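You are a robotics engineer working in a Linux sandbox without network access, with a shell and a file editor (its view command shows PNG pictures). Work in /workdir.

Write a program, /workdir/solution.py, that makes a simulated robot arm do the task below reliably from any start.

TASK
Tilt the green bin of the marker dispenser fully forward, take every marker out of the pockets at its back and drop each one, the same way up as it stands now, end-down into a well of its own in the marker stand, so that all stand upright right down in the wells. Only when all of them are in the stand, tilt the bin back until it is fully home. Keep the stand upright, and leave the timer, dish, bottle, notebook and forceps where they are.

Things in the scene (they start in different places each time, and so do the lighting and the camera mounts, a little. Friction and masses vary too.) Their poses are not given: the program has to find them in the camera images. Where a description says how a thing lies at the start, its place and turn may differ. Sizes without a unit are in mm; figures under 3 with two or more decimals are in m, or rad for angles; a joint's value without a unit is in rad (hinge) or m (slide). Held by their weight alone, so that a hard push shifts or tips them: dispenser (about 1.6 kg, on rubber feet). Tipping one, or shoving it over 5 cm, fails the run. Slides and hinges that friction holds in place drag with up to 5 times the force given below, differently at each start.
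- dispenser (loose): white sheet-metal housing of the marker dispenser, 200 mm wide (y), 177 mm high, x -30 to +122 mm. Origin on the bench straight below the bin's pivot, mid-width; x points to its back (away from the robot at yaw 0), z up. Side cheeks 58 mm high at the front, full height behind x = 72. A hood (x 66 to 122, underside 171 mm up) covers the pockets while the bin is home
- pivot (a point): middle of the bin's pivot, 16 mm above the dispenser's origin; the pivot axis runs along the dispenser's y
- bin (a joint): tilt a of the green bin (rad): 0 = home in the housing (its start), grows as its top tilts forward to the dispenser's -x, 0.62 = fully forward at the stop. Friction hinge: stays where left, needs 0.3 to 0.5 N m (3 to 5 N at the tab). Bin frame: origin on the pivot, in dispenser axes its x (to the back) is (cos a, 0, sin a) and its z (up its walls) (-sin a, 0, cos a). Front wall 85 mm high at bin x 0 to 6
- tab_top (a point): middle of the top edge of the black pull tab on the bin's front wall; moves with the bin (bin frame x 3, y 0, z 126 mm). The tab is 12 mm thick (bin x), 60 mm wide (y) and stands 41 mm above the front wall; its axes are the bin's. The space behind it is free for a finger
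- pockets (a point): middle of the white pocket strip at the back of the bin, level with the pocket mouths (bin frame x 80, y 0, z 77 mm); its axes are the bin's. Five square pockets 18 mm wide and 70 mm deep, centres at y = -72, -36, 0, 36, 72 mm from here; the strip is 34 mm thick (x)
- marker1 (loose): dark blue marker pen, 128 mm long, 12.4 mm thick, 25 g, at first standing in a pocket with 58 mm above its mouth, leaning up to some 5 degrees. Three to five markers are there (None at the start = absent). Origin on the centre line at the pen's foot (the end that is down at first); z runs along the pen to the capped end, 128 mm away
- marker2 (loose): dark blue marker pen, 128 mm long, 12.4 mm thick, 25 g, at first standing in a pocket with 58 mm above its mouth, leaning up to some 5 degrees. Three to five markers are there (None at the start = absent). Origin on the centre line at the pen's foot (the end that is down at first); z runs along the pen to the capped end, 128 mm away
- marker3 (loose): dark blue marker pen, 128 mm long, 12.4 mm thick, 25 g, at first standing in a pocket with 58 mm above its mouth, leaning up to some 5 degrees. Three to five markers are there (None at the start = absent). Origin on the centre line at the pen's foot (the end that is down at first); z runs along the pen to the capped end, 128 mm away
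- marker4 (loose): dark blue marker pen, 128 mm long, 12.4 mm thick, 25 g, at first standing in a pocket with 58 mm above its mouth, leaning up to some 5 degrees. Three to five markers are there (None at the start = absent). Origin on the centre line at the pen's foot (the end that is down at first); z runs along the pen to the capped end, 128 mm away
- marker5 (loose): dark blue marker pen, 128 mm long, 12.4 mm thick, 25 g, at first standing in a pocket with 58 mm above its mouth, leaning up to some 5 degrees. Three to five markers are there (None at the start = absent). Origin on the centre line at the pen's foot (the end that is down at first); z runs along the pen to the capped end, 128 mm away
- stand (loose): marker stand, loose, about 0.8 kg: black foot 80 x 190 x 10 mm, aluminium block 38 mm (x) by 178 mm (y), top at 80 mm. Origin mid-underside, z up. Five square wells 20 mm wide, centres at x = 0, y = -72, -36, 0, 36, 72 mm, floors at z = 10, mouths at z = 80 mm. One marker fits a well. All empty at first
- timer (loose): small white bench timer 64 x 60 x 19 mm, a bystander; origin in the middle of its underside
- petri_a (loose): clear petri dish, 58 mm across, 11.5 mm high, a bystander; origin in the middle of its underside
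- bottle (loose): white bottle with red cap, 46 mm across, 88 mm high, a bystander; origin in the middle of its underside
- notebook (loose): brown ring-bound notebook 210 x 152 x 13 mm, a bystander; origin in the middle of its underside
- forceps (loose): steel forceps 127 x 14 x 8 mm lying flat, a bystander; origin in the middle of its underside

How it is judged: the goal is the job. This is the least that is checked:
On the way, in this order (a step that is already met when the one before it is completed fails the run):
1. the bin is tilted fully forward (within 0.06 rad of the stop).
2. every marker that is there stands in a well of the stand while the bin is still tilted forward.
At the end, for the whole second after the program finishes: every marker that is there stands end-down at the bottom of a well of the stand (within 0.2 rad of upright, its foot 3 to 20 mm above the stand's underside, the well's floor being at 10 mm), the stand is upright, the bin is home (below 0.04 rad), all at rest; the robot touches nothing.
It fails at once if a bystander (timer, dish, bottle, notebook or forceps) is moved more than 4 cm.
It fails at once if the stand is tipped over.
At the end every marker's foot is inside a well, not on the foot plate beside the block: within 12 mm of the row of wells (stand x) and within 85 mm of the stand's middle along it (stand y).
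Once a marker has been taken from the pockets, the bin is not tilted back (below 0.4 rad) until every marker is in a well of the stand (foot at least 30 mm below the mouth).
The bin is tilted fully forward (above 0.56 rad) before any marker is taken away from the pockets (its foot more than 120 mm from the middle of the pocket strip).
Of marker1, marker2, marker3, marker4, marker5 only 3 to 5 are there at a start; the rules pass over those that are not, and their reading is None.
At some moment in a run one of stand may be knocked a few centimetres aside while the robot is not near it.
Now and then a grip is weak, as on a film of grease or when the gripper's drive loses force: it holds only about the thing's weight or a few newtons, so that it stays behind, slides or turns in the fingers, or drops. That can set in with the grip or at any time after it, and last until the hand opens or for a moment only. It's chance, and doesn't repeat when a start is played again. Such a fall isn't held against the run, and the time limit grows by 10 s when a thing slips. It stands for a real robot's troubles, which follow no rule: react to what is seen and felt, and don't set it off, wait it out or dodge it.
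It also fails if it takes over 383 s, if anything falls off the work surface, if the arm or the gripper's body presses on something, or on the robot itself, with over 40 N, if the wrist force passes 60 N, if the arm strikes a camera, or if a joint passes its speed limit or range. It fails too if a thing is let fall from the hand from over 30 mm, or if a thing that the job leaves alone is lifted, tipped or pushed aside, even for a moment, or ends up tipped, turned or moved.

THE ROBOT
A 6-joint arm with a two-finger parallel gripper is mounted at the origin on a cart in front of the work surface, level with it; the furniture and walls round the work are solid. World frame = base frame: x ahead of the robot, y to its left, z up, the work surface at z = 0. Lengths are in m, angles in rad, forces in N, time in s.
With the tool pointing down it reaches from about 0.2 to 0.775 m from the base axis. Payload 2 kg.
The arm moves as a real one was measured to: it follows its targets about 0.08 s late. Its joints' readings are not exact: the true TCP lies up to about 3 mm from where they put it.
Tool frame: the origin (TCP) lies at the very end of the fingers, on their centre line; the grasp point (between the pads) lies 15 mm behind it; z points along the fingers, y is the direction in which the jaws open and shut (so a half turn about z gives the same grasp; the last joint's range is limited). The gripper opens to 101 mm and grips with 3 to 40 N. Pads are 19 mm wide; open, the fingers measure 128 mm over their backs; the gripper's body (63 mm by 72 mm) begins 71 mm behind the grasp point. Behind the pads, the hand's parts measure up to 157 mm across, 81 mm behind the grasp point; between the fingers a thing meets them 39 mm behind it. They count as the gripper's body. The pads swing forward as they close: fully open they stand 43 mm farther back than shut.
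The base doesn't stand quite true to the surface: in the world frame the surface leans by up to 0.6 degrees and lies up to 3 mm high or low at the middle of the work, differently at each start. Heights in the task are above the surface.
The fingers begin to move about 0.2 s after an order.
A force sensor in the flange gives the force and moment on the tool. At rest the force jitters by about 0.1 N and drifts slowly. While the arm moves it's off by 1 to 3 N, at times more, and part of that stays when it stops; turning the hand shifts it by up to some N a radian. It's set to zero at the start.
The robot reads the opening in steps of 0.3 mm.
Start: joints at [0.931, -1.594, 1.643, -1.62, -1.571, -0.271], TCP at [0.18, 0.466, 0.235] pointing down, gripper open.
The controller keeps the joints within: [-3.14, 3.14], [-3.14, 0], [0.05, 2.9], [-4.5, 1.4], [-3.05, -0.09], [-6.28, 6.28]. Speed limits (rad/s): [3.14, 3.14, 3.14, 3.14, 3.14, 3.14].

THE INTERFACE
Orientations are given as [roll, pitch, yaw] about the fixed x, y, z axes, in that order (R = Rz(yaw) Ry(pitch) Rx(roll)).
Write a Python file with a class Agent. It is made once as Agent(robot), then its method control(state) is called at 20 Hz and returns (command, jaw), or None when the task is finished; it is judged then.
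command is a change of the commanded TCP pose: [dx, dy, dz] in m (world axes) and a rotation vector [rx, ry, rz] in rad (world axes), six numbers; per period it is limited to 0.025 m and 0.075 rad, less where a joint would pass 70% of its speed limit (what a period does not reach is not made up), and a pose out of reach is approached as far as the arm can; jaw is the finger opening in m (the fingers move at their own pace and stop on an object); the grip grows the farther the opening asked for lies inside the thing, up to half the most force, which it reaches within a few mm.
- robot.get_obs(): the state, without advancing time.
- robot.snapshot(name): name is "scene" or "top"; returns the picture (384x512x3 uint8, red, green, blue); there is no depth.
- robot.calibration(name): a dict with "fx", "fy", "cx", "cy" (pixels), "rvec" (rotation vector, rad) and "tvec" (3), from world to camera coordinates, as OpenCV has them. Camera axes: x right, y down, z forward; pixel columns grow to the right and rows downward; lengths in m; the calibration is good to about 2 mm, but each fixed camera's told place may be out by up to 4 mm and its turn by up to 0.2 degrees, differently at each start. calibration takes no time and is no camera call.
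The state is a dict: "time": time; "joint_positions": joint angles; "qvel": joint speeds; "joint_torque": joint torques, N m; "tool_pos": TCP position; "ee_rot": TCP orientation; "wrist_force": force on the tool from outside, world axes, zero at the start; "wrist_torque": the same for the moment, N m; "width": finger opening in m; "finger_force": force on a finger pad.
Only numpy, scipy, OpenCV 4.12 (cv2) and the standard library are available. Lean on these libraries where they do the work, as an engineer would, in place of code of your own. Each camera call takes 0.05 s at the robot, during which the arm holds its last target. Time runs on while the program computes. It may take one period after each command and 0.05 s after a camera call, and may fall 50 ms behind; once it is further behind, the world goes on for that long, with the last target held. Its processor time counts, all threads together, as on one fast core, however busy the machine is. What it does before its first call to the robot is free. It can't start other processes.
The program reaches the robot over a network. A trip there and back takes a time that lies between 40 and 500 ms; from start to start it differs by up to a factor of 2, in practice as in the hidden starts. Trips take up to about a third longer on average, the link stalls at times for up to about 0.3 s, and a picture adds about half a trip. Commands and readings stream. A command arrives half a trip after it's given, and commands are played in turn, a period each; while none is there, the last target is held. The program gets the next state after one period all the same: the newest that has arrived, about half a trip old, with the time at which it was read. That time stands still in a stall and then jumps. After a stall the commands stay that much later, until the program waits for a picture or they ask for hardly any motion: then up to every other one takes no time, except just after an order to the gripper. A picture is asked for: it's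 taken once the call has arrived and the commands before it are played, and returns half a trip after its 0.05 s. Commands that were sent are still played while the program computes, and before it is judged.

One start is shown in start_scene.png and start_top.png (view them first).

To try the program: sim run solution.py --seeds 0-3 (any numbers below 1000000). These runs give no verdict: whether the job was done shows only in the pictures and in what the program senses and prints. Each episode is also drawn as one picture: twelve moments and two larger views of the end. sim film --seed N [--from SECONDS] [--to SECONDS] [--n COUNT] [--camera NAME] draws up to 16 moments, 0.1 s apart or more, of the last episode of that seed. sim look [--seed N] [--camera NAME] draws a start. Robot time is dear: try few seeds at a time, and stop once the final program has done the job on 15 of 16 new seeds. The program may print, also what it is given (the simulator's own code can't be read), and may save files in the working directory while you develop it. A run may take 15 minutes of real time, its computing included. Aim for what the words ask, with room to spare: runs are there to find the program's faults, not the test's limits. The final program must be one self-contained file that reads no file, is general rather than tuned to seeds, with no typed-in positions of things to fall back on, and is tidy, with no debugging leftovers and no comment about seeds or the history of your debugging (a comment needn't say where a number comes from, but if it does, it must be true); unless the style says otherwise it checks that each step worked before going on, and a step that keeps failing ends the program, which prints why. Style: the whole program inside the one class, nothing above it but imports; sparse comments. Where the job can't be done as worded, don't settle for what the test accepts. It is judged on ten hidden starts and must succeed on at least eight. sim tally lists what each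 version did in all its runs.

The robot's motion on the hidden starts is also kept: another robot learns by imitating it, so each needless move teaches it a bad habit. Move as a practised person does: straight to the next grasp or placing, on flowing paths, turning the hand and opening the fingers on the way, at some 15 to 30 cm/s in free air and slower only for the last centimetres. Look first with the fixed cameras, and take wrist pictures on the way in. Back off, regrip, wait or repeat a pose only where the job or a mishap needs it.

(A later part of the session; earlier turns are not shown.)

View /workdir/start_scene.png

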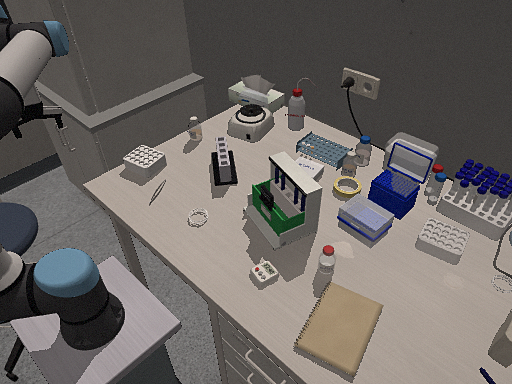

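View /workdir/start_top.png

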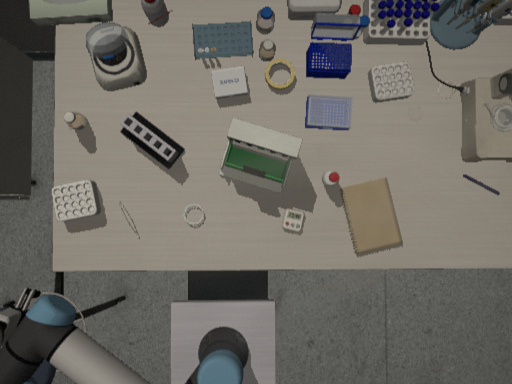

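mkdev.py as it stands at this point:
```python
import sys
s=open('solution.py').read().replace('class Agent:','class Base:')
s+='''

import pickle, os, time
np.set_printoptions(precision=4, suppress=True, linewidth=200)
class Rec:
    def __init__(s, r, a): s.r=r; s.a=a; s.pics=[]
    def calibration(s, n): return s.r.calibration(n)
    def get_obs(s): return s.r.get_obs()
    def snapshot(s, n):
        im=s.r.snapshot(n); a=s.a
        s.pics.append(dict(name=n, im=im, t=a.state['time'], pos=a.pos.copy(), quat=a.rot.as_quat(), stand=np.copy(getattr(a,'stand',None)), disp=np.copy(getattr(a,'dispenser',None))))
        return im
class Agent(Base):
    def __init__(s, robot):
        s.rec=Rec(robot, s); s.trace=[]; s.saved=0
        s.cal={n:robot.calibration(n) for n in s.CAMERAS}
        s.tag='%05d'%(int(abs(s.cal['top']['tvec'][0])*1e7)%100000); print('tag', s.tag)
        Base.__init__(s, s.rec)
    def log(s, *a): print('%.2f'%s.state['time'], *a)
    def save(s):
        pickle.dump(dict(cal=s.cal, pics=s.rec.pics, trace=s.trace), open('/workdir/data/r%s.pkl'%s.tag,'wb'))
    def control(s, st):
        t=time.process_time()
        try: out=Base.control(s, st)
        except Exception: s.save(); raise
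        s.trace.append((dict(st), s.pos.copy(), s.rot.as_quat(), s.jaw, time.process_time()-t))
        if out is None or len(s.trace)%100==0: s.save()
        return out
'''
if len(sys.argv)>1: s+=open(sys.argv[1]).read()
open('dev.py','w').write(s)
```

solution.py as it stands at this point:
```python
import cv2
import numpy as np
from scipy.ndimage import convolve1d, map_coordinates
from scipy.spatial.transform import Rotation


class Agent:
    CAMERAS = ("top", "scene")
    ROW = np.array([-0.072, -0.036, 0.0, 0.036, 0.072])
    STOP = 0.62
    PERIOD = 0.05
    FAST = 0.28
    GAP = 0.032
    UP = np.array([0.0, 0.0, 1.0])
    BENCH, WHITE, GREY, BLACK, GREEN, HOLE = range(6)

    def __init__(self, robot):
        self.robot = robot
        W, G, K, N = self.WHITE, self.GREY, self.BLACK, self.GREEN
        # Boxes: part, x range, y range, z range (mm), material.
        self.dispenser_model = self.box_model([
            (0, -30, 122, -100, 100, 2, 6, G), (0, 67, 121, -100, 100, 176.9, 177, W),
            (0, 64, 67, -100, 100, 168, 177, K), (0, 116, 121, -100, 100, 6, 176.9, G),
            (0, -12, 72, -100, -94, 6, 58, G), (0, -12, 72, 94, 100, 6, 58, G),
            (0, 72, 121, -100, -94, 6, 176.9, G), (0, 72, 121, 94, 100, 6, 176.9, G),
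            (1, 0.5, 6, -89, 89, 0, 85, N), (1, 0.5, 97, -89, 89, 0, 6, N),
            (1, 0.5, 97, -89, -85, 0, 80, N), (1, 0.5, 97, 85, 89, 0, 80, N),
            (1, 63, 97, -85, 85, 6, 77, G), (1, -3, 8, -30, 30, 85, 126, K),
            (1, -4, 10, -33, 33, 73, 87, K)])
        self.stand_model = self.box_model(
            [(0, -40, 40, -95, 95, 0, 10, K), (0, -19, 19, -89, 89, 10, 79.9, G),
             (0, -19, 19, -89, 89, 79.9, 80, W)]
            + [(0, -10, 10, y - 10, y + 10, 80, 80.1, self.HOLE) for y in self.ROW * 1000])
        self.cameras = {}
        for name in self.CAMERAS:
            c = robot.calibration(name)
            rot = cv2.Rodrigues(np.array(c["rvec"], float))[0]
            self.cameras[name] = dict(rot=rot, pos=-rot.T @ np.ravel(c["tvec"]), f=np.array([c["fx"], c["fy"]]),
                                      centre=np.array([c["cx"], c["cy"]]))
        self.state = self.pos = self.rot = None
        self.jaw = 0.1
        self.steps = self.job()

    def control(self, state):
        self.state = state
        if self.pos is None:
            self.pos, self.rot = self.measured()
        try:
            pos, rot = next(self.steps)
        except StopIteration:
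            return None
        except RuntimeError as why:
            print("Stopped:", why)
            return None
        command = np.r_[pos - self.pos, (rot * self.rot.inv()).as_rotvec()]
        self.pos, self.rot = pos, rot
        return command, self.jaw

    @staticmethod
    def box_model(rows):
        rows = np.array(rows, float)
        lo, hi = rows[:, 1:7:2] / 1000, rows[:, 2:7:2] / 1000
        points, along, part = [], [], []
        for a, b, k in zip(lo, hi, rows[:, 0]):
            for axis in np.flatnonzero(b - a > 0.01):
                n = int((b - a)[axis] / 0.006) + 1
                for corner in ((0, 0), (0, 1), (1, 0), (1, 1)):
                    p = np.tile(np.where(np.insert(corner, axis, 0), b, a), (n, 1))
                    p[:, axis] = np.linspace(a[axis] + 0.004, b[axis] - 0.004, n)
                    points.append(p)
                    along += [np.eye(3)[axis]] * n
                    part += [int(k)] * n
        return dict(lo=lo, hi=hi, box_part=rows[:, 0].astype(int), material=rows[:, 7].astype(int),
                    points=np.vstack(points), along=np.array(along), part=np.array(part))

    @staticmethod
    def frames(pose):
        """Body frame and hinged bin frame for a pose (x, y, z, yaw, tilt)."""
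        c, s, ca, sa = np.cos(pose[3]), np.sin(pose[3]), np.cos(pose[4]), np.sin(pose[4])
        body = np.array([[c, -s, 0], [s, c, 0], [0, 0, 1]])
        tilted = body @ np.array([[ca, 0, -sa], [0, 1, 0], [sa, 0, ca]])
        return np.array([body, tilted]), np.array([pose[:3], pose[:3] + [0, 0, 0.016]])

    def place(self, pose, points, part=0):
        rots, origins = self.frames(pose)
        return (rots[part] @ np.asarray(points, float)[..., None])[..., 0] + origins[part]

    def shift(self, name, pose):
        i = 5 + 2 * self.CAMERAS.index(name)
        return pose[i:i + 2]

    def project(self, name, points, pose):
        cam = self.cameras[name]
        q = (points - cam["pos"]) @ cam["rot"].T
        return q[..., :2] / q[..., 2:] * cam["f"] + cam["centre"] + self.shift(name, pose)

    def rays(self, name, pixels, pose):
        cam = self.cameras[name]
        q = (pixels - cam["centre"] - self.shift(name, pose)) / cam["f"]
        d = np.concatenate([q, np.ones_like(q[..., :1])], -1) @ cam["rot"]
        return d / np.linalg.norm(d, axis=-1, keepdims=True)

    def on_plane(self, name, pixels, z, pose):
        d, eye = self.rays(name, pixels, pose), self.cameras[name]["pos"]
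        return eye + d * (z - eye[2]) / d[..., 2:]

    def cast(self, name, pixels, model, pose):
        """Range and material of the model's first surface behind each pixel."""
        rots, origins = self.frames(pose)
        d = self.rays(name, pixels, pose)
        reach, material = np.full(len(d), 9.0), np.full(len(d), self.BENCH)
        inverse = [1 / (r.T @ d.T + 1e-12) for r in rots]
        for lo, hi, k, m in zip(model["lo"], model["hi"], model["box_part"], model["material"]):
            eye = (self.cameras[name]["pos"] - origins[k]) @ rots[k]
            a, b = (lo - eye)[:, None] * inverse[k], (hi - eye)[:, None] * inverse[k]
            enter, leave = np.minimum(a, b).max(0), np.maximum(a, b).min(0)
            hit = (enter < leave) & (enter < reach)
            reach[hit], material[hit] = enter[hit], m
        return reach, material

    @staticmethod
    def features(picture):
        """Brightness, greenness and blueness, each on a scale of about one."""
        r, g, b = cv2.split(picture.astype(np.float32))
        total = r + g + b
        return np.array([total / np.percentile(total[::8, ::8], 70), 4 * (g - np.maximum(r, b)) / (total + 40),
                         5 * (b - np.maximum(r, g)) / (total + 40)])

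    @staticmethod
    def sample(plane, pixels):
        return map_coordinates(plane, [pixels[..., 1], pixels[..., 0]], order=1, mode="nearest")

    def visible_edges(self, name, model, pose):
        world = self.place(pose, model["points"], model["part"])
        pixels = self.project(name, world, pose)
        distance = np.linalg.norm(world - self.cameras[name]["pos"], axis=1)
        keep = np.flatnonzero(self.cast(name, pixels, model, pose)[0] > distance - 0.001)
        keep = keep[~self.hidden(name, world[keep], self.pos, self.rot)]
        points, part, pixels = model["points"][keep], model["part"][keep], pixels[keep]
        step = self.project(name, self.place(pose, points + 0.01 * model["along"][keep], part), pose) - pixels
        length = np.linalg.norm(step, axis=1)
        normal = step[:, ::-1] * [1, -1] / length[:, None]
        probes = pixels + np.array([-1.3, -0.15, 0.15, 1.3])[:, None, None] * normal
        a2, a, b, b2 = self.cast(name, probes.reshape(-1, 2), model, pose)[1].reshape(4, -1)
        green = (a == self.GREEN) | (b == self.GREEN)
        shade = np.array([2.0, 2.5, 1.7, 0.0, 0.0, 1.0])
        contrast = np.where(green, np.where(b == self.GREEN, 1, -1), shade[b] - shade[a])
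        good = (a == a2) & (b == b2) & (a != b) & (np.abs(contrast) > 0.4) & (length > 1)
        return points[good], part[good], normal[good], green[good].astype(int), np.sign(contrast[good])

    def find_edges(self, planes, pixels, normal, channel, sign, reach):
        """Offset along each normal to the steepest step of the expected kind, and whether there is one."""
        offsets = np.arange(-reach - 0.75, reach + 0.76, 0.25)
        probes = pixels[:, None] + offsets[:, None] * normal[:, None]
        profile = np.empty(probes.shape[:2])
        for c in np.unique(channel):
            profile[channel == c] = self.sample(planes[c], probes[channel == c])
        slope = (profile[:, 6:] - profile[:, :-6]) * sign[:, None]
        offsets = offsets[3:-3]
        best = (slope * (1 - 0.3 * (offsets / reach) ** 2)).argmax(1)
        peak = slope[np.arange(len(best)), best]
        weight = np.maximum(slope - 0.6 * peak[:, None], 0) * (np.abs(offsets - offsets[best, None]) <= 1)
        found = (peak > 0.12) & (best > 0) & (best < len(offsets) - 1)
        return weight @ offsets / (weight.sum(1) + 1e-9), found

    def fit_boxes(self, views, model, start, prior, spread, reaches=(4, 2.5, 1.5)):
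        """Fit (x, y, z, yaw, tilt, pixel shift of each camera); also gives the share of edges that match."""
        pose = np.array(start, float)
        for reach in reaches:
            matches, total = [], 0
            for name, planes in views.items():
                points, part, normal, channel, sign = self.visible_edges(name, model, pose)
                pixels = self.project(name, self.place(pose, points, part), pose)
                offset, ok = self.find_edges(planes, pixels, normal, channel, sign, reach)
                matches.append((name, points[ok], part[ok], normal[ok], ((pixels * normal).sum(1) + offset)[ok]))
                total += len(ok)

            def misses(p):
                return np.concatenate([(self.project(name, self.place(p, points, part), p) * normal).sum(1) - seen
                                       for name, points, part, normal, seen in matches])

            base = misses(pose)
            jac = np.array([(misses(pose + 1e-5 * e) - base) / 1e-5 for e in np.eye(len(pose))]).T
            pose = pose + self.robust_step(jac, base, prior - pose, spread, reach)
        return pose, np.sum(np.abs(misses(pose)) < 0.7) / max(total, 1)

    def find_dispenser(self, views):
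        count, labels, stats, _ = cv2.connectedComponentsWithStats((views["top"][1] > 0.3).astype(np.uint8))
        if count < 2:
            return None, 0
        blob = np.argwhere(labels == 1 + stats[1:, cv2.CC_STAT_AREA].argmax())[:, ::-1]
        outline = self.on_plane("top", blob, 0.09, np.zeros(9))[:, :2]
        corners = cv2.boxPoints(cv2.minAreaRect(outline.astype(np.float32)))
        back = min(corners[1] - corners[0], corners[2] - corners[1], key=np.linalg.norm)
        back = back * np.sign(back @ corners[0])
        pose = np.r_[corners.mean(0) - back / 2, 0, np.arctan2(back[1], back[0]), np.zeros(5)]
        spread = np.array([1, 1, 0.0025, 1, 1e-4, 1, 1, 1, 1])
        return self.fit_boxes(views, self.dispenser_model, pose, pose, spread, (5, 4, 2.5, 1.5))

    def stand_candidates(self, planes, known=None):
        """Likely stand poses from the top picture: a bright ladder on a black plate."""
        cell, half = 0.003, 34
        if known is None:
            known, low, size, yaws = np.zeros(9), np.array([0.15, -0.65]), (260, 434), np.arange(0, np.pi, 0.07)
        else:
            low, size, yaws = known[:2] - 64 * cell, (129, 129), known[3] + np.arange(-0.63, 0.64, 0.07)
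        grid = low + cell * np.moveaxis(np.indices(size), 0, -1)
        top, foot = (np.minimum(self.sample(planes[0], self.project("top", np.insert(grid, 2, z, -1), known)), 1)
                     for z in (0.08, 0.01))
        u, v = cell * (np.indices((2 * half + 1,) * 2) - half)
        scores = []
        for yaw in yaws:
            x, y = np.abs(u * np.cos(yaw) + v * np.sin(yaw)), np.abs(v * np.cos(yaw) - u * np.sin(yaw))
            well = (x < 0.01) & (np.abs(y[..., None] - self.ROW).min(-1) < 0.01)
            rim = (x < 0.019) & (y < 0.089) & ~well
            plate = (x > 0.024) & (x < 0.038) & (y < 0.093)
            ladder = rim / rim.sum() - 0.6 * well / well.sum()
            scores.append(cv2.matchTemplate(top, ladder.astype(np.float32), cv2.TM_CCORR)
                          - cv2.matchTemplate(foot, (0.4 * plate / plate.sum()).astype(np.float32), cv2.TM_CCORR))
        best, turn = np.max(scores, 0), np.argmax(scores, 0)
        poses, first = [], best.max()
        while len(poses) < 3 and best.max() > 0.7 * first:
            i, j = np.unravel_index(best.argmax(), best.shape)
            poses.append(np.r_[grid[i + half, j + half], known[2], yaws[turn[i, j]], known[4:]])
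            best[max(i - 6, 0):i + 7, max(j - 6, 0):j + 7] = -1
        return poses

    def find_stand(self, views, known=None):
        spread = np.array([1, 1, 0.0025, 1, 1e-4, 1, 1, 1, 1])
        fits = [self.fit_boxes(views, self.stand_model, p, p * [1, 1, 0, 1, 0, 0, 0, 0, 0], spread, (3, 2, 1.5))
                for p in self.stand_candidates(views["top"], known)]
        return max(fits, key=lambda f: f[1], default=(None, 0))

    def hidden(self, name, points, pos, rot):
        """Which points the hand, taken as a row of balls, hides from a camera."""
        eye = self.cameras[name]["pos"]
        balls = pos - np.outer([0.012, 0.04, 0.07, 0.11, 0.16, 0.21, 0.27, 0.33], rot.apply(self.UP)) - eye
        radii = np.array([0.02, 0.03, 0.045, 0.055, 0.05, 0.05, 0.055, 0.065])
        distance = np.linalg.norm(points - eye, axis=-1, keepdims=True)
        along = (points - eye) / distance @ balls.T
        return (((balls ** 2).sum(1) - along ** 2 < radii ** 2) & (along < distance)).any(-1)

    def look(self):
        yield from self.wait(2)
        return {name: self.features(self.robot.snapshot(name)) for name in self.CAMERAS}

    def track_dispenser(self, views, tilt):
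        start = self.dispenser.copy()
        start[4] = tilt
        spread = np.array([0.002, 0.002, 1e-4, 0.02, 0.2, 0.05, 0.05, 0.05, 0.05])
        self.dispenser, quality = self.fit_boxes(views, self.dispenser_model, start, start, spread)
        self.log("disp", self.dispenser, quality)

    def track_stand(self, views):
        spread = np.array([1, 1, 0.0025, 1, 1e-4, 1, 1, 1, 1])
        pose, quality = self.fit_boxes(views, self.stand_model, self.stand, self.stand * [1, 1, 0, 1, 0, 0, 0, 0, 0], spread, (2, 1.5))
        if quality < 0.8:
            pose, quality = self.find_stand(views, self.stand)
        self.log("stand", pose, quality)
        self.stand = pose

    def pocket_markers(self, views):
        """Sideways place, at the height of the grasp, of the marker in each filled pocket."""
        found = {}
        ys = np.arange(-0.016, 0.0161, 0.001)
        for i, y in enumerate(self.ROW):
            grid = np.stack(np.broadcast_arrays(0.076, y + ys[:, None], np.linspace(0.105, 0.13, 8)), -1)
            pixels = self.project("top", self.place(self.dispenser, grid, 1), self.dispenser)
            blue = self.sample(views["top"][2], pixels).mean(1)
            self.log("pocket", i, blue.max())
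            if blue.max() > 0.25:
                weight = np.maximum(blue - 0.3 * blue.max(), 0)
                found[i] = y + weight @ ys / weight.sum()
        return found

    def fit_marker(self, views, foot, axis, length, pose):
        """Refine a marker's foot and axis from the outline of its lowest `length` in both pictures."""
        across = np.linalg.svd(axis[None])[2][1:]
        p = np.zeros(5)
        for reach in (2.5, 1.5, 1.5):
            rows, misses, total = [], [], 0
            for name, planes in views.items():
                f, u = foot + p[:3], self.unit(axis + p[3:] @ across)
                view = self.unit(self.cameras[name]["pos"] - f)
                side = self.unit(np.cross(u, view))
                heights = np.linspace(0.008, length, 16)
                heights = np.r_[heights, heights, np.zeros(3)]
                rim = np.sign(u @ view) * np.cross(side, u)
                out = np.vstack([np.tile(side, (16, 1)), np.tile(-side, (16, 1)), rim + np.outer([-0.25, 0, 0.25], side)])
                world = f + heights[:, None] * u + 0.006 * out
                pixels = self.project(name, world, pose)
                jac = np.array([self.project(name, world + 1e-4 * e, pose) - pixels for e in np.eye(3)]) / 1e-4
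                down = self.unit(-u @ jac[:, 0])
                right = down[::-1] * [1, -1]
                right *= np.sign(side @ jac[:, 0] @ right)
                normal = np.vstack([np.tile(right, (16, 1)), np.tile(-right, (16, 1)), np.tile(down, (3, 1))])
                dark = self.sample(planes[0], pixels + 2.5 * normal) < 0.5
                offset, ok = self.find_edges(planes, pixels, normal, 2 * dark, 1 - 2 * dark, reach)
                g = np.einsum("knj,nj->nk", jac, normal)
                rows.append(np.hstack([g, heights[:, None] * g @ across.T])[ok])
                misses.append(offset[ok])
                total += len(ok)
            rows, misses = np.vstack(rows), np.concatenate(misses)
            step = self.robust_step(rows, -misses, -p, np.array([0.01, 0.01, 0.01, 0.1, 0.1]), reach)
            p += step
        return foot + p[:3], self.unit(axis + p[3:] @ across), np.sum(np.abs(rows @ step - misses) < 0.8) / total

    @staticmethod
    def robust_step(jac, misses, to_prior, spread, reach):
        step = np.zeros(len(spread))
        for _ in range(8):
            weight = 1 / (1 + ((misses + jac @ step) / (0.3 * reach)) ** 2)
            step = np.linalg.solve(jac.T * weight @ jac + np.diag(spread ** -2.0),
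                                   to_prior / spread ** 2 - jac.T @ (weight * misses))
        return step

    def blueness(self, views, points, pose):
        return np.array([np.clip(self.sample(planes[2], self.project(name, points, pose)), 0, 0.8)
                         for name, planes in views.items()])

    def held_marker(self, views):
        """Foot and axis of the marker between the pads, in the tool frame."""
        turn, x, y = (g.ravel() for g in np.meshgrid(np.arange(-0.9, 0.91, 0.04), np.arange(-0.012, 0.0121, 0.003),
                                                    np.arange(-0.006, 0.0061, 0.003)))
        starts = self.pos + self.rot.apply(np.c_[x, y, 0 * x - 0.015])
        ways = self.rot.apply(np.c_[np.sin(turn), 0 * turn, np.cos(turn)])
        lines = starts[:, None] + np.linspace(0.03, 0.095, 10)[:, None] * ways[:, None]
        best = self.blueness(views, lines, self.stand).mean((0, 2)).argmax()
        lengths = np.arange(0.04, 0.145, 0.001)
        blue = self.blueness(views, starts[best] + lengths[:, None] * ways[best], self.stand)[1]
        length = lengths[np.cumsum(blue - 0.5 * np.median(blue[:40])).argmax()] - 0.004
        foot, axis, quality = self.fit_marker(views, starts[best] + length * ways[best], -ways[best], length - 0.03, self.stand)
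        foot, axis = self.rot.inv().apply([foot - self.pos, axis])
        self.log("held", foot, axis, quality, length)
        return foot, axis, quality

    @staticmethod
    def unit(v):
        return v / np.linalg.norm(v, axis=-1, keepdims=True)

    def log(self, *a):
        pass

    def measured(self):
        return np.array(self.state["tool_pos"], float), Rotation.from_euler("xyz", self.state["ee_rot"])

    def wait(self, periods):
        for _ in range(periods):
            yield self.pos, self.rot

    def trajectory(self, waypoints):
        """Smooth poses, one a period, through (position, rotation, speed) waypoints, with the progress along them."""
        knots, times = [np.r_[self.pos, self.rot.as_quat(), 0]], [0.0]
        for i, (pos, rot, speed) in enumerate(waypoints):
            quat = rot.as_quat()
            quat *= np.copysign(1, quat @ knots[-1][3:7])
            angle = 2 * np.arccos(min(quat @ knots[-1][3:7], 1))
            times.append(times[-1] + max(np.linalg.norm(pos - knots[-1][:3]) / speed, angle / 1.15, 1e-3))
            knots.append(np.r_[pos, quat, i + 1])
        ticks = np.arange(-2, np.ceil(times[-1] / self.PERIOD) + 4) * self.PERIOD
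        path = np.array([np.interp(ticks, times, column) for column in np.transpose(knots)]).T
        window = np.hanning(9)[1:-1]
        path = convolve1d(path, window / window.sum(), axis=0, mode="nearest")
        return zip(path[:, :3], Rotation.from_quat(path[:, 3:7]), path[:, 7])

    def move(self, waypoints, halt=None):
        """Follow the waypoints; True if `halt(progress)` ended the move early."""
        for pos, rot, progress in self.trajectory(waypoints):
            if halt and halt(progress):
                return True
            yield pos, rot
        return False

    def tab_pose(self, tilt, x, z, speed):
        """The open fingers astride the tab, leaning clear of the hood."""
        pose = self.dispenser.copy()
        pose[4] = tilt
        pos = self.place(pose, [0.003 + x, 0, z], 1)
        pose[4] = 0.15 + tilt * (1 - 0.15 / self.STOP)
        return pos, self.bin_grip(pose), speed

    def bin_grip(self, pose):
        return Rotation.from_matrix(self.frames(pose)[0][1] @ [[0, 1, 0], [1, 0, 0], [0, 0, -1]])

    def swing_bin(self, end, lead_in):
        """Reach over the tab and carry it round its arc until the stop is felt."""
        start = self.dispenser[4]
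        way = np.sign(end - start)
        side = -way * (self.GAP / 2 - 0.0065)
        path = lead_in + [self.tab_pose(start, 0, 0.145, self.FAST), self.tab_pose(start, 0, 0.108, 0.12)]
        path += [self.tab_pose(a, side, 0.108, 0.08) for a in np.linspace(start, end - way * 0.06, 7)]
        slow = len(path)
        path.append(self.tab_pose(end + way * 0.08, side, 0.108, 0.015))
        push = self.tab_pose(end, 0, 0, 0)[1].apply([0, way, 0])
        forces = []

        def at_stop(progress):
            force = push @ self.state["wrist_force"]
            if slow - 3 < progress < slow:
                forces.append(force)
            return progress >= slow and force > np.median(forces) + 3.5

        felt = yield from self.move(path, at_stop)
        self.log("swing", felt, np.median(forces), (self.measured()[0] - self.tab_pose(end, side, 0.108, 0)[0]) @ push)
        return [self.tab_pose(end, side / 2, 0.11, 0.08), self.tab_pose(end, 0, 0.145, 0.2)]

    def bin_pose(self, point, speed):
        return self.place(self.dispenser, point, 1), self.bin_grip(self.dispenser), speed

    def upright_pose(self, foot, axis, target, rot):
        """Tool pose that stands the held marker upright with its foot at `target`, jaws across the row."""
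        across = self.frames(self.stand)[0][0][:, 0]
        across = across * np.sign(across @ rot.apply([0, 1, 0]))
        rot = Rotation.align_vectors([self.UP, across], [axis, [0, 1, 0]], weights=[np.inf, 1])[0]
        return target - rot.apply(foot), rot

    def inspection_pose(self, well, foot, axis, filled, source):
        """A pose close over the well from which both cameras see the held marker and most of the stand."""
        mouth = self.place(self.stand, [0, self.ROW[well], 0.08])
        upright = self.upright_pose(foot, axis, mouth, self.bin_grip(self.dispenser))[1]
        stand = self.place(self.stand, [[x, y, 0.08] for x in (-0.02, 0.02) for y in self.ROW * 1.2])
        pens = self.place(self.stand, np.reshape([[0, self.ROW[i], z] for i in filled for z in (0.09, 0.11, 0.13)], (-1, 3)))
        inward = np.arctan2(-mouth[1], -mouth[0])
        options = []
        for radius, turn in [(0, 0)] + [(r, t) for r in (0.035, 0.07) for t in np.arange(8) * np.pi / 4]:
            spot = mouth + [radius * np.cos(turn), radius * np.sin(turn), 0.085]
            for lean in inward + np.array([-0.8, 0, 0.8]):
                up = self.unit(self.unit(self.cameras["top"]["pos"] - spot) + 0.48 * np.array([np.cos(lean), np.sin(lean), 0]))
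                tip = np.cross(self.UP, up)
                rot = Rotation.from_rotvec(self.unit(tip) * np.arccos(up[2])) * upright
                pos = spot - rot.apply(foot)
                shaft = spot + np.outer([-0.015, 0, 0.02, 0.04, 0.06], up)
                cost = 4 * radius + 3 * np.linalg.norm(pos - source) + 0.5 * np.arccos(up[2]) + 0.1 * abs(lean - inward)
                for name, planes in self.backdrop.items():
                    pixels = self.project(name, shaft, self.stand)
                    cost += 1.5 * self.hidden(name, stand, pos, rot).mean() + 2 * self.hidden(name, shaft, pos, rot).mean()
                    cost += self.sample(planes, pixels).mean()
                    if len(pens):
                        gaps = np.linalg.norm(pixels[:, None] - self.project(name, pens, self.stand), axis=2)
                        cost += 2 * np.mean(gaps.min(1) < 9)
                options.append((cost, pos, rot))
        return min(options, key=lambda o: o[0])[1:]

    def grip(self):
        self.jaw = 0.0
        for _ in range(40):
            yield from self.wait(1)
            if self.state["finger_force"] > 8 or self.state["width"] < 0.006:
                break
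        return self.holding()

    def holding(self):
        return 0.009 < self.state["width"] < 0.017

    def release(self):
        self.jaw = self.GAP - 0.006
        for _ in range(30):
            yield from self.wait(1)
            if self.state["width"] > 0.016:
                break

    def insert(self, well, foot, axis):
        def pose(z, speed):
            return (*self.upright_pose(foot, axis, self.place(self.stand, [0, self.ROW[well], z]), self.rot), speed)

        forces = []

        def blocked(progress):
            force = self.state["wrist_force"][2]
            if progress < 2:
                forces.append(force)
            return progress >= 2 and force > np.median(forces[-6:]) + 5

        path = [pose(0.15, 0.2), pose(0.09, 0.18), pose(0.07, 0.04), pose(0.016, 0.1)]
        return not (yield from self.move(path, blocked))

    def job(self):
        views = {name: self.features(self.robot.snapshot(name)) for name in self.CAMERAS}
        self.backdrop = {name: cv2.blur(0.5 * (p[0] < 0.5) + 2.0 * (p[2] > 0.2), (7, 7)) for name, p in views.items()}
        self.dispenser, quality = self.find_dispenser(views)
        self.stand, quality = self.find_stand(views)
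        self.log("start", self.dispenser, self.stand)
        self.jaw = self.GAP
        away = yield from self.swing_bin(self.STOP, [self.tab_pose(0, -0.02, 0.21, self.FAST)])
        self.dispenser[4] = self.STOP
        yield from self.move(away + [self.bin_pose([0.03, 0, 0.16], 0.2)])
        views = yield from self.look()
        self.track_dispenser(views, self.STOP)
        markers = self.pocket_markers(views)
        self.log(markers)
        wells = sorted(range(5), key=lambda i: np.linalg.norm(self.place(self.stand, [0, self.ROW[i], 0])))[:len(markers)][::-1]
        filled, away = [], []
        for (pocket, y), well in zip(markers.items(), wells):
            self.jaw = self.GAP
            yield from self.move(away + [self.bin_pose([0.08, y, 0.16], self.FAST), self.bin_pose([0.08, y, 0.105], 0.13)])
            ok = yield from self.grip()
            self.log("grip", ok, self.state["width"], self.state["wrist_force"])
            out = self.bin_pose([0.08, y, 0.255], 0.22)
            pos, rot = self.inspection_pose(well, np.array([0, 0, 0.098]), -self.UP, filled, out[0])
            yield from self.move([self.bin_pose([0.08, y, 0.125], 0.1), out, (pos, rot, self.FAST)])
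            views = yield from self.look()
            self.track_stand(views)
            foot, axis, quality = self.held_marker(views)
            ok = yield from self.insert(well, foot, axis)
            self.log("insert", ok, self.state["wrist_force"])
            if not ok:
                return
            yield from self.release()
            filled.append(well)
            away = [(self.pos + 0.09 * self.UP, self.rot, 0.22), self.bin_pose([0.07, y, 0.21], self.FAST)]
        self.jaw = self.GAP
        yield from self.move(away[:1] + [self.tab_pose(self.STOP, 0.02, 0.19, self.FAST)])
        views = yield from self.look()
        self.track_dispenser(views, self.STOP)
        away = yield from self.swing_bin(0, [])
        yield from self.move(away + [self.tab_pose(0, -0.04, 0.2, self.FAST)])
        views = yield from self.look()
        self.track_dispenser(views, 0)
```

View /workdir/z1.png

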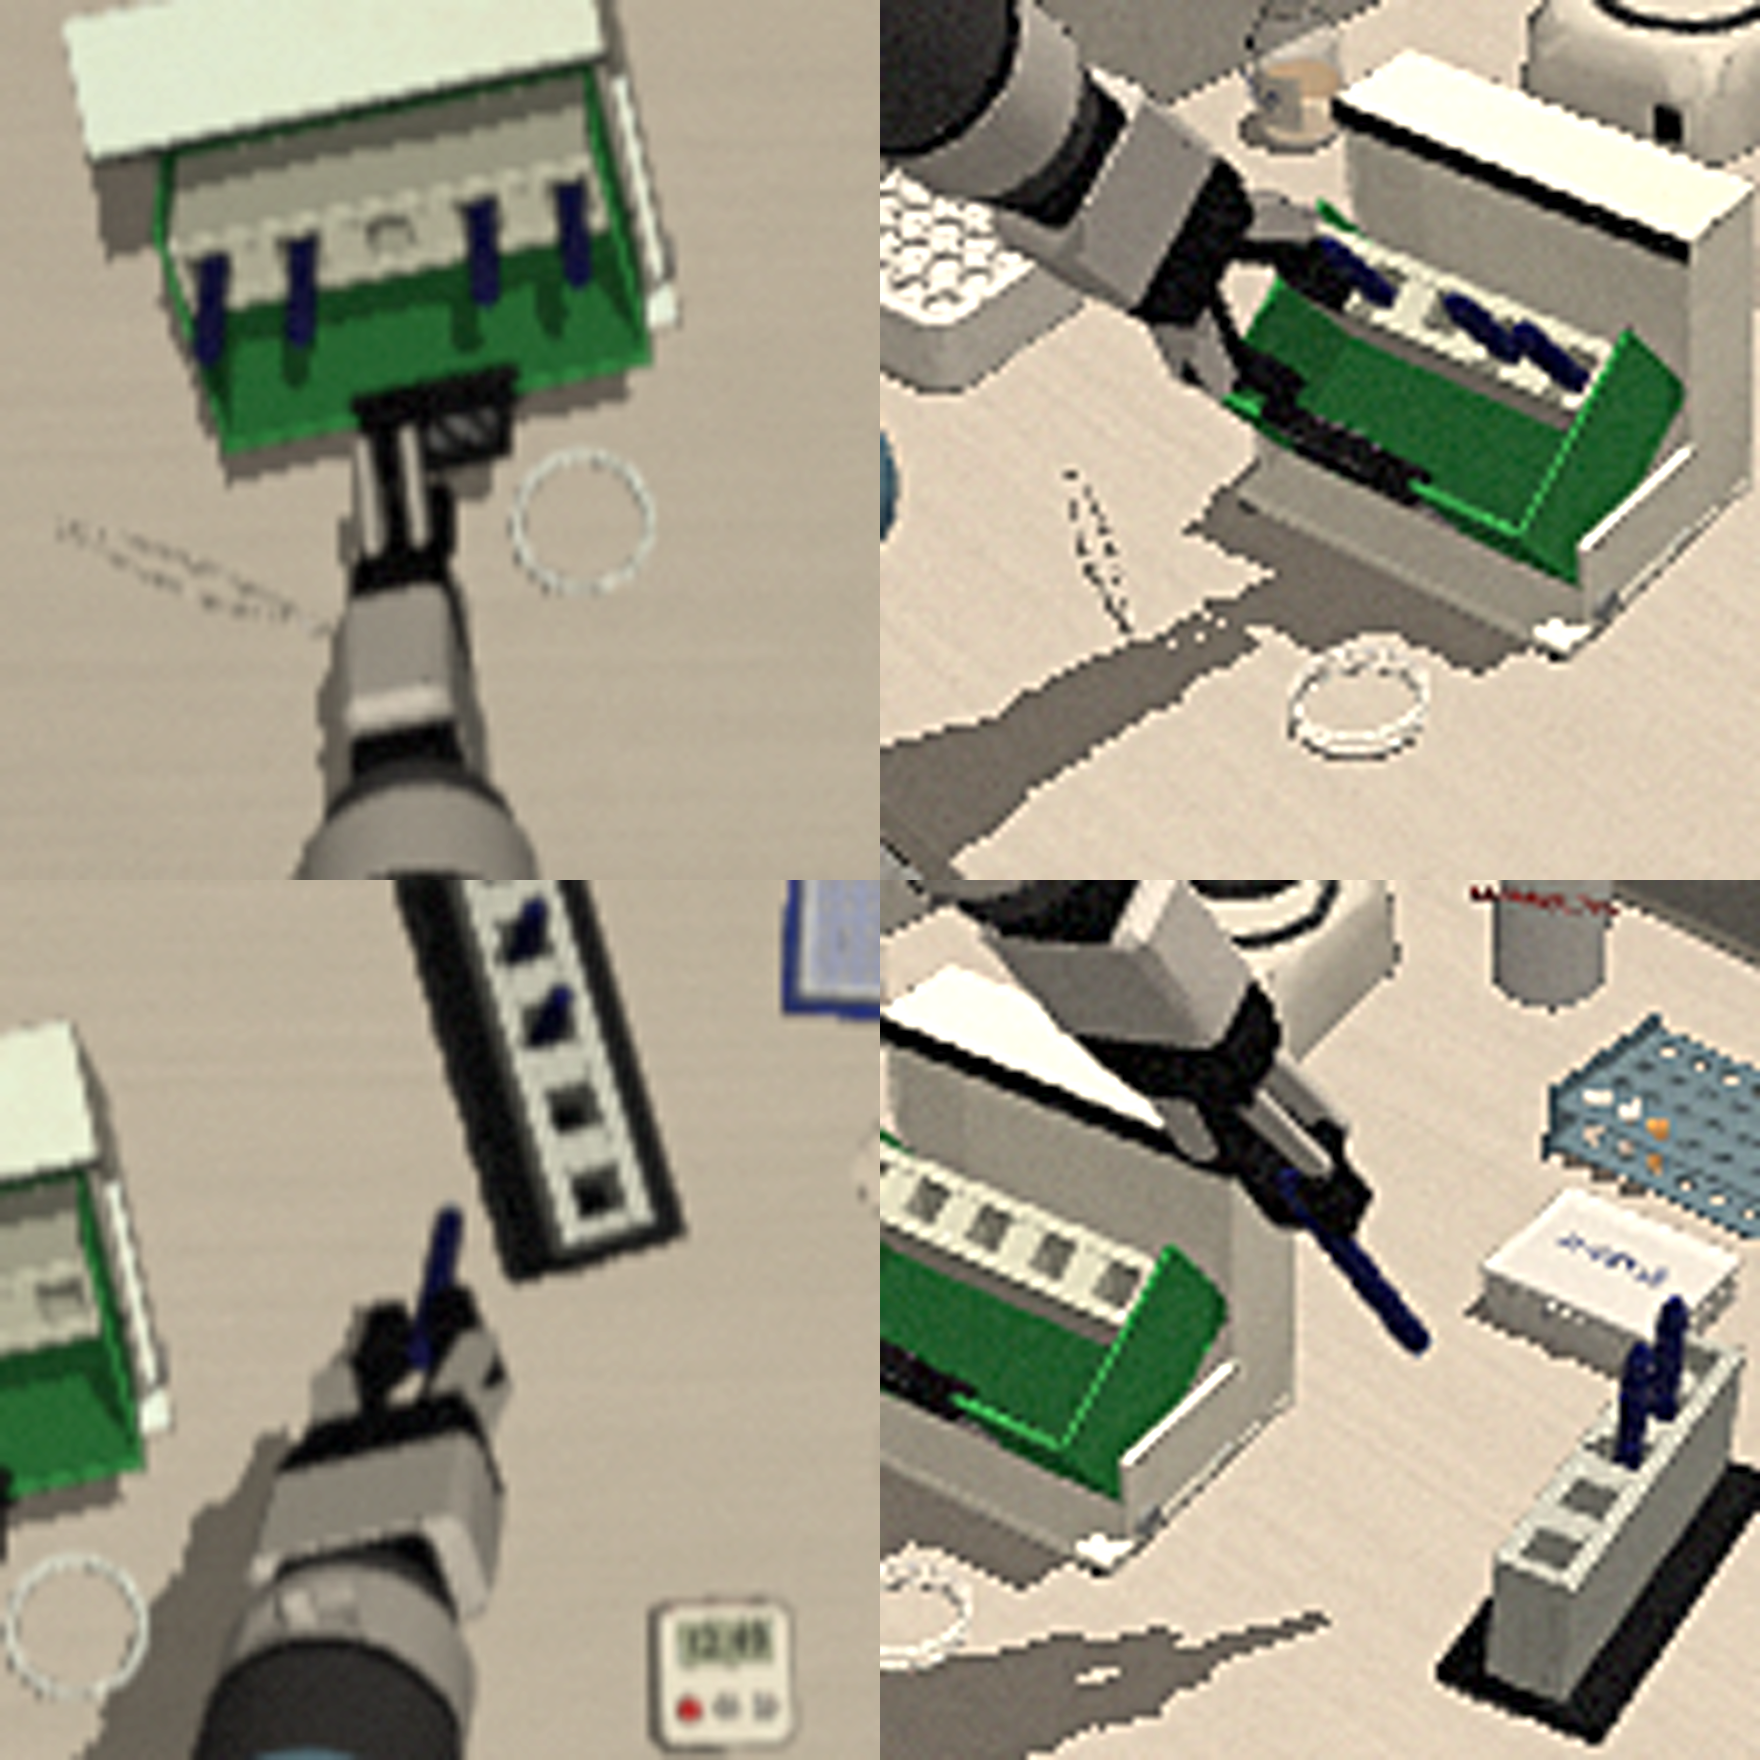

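```bash
cd /workdir; python3 - <<'E'
s=open('solution.py').read()
s=s.replace('''            force = push @ self.state["wrist_force"]
            if slow - 3 < progress < slow:
                forces.append(force)
            return progress >= slow and force > np.median(forces) + 3.5
''','''            forces.append(self.state["finger_force"])
            return progress >= slow and forces[-1] > np.median(forces[-9:]) + 0.7
''').replace("felt, np.median(forces),","felt, np.round(forces[-45::3],1),")
open('solution.py','w').write(s)
E
python3 mkdev.py; time sim run dev.py --seeds 2-5 | grep -v pocket
```

```text
seed 2: stopped at 31.96 s: the force at the wrist passed 60 N (31.96 s, 0.29 s of it while the program computed)
  peaks (forces smoothed over 0.04 s; joint_speed as a share of its limit): {'wrist_N': 64.62, 'joint_speed': 0.69}
  printed:
    tag 72785
    0.00 start [ 0.4989 -0.1467 -0.0041 -0.2795  0.      0.6127 -1.1434 -0.8496 -0.5249] [ 0.505   0.1461 -0.0017  1.6045  0.      0.4867 -0.5582 -1.2088 -0.2964]
    5.97 swing False [0.  0.  0.  0.  3.6 5.5 9.2 9.8 8.4 7.6 7.4 7.3 7.1 7.  6.8] -0.004847841490379289
    6.92 disp [ 0.498  -0.1464 -0.0041 -0.276   0.695   0.6078 -1.1448 -0.8489 -0.5173] 0.24312896405919662
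    6.92 {0: np.float64(-0.07348348609477583), 3: np.float64(0.03594351149960216), 4: np.float64(0.07196717971123587)}
    9.00 grip True 0.014768000000000002 [-5.9361  1.3363  5.2524]
    11.56 stand [ 0.5051  0.1462 -0.0017  1.6042  0.      0.5316 -0.5385 -1.2065 -0.2754] 0.9193381592554292
    11.56 held [-0.0009 -0.0049  0.0964] [-0.006   0.0284 -0.9996] 0.9428571428571428 0.11100000000000007
    14.14 insert True [-0.6247 -0.8432  0.3662]
    18.08 grip True 0.013916000000000001 [-6.9677  2.0308  5.9642]
    20.59 stand [ 0.5052  0.1463 -0.0018  1.6038  0.      0.5579 -0.5534 -1.2302 -0.2816] 0.8852631578947369
    20.59 held [-0.0047 -0.007   0.0952] [ 0.009   0.0024 -1.    ] 0.8714285714285714 0.11100000000000007
    23.30 insert True [-1.7376 -0.7968 -0.1894]
    26.85 grip True 0.014768000000000002 [-6.764   0.5804  5.9369]
    29.35 stand [ 0.5051  0.146  -0.0017  1.6047  0.      0.4575 -0.5534 -1.2082 -0.2996] 0.8986556359875905
    29.35 held [-0.0016 -0.0078  0.0214] [ 0.37    0.0028 -0.929 ] 0.5428571428571428 0.036000000000000004
seed 3: ran (12.0 s, 0.22 s of it while the program computed)
  peaks (forces smoothed over 0.04 s; joint_speed as a share of its limit): {'wrist_N': 32.34, 'joint_speed': 0.33}
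  printed:
    tag 48314
    0.00 start [ 0.4933  0.1518 -0.0049  0.1574  0.      0.6517  0.2544 -0.0973 -0.5427] [ 0.6239 -0.0639 -0.0012  2.4127  0.      0.5812 -0.3763 -0.0909 -0.1143]
    3.87 swing True [0.  0.  0.  0.  0.  0.  0.  0.  0.  0.  0.  0.  3.3 5.2 9.6] 0.030797861567137298
    4.66 disp [ 0.5009  0.1523 -0.0049  0.1634  0.7671  0.6553  0.2578 -0.0865 -0.5718] 0.15763546798029557
    4.66 {}
    5.73 disp [ 0.5048  0.153  -0.0049  0.1681  0.6362  0.6551  0.2608 -0.0791 -0.5862] 0.16012396694214875
    9.05 swing False [0.  0.  0.  3.5 3.3 4.1 3.4 3.2 3.  2.7 3.  3.  3.  3.  3. ] -0.005961979188236803
    10.06 disp [ 0.5102  0.1559 -0.0049  0.1662  0.1474  0.6541  0.2569 -0.0787 -0.5994] 0.3056558363417569
seed 4: stopped at 7.53 s: the force at the wrist passed 60 N (7.53 s, 0.28 s of it while the program computed)
  peaks (forces smoothed over 0.04 s; joint_speed as a share of its limit): {'wrist_N': 65.22, 'joint_speed': 0.32}
  printed:
    tag 60519
    0.00 start [ 0.5718  0.0179  0.001  -0.412   0.     -0.4205  0.3521 -0.472  -0.3787] [ 0.569   0.3217 -0.0007  2.5055  0.      0.2094  0.2719 -0.5841 -0.2684]
    4.38 swing True [0.  0.  0.  0.  0.  0.  0.  0.  0.  0.  0.  5.4 5.4 5.4 8. ] 0.038387334163187826
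    5.18 disp [ 0.5692  0.019   0.001  -0.4167  0.6684 -0.4246  0.3585 -0.4693 -0.3781] 0.2815040650406504
    5.18 {}
    6.33 disp [ 0.5658  0.0205  0.001  -0.4159  0.631  -0.4276  0.3658 -0.4686 -0.3798] 0.29689067201604813
seed 5: stopped at 7.98 s: the force at the wrist passed 60 N (7.98 s, 0.26 s of it while the program computed)
  peaks (forces smoothed over 0.04 s; joint_speed as a share of its limit): {'wrist_N': 60.8, 'joint_speed': 0.37}
  printed:
    tag 59618
    0.00 start [ 0.5968  0.1346 -0.0016 -0.1109  0.     -0.2677 -0.4496  0.0388 -0.8489] [ 0.6421 -0.0791 -0.0025  1.4689  0.      0.2198  0.7767 -0.108  -0.1437]
    4.49 swing True [0.  0.  0.  0.  0.  0.  0.  0.  0.  0.  0.  0.  3.9 5.7 8.8] 0.03459564155005402
    5.29 disp [ 0.5952  0.1352 -0.0016 -0.1256  0.7015 -0.2687 -0.4428  0.0409 -0.8545] 0.1870967741935484
    5.29 {}
    6.53 disp [ 0.5941  0.1355 -0.0016 -0.1245  0.691  -0.2709 -0.4358  0.0451 -0.8592] 0.20126448893572182
seed 2 drawn, picture: /workdir/pics/film_17_2.png
seed 3 drawn, picture: /workdir/pics/film_17_3.png
seed 4 drawn, picture: /workdir/pics/film_17_4.png
seed 5 drawn, picture: /workdir/pics/film_17_5.png
4 run

real	1m31.218s
user	0m0.022s
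sys	0m0.022s
```

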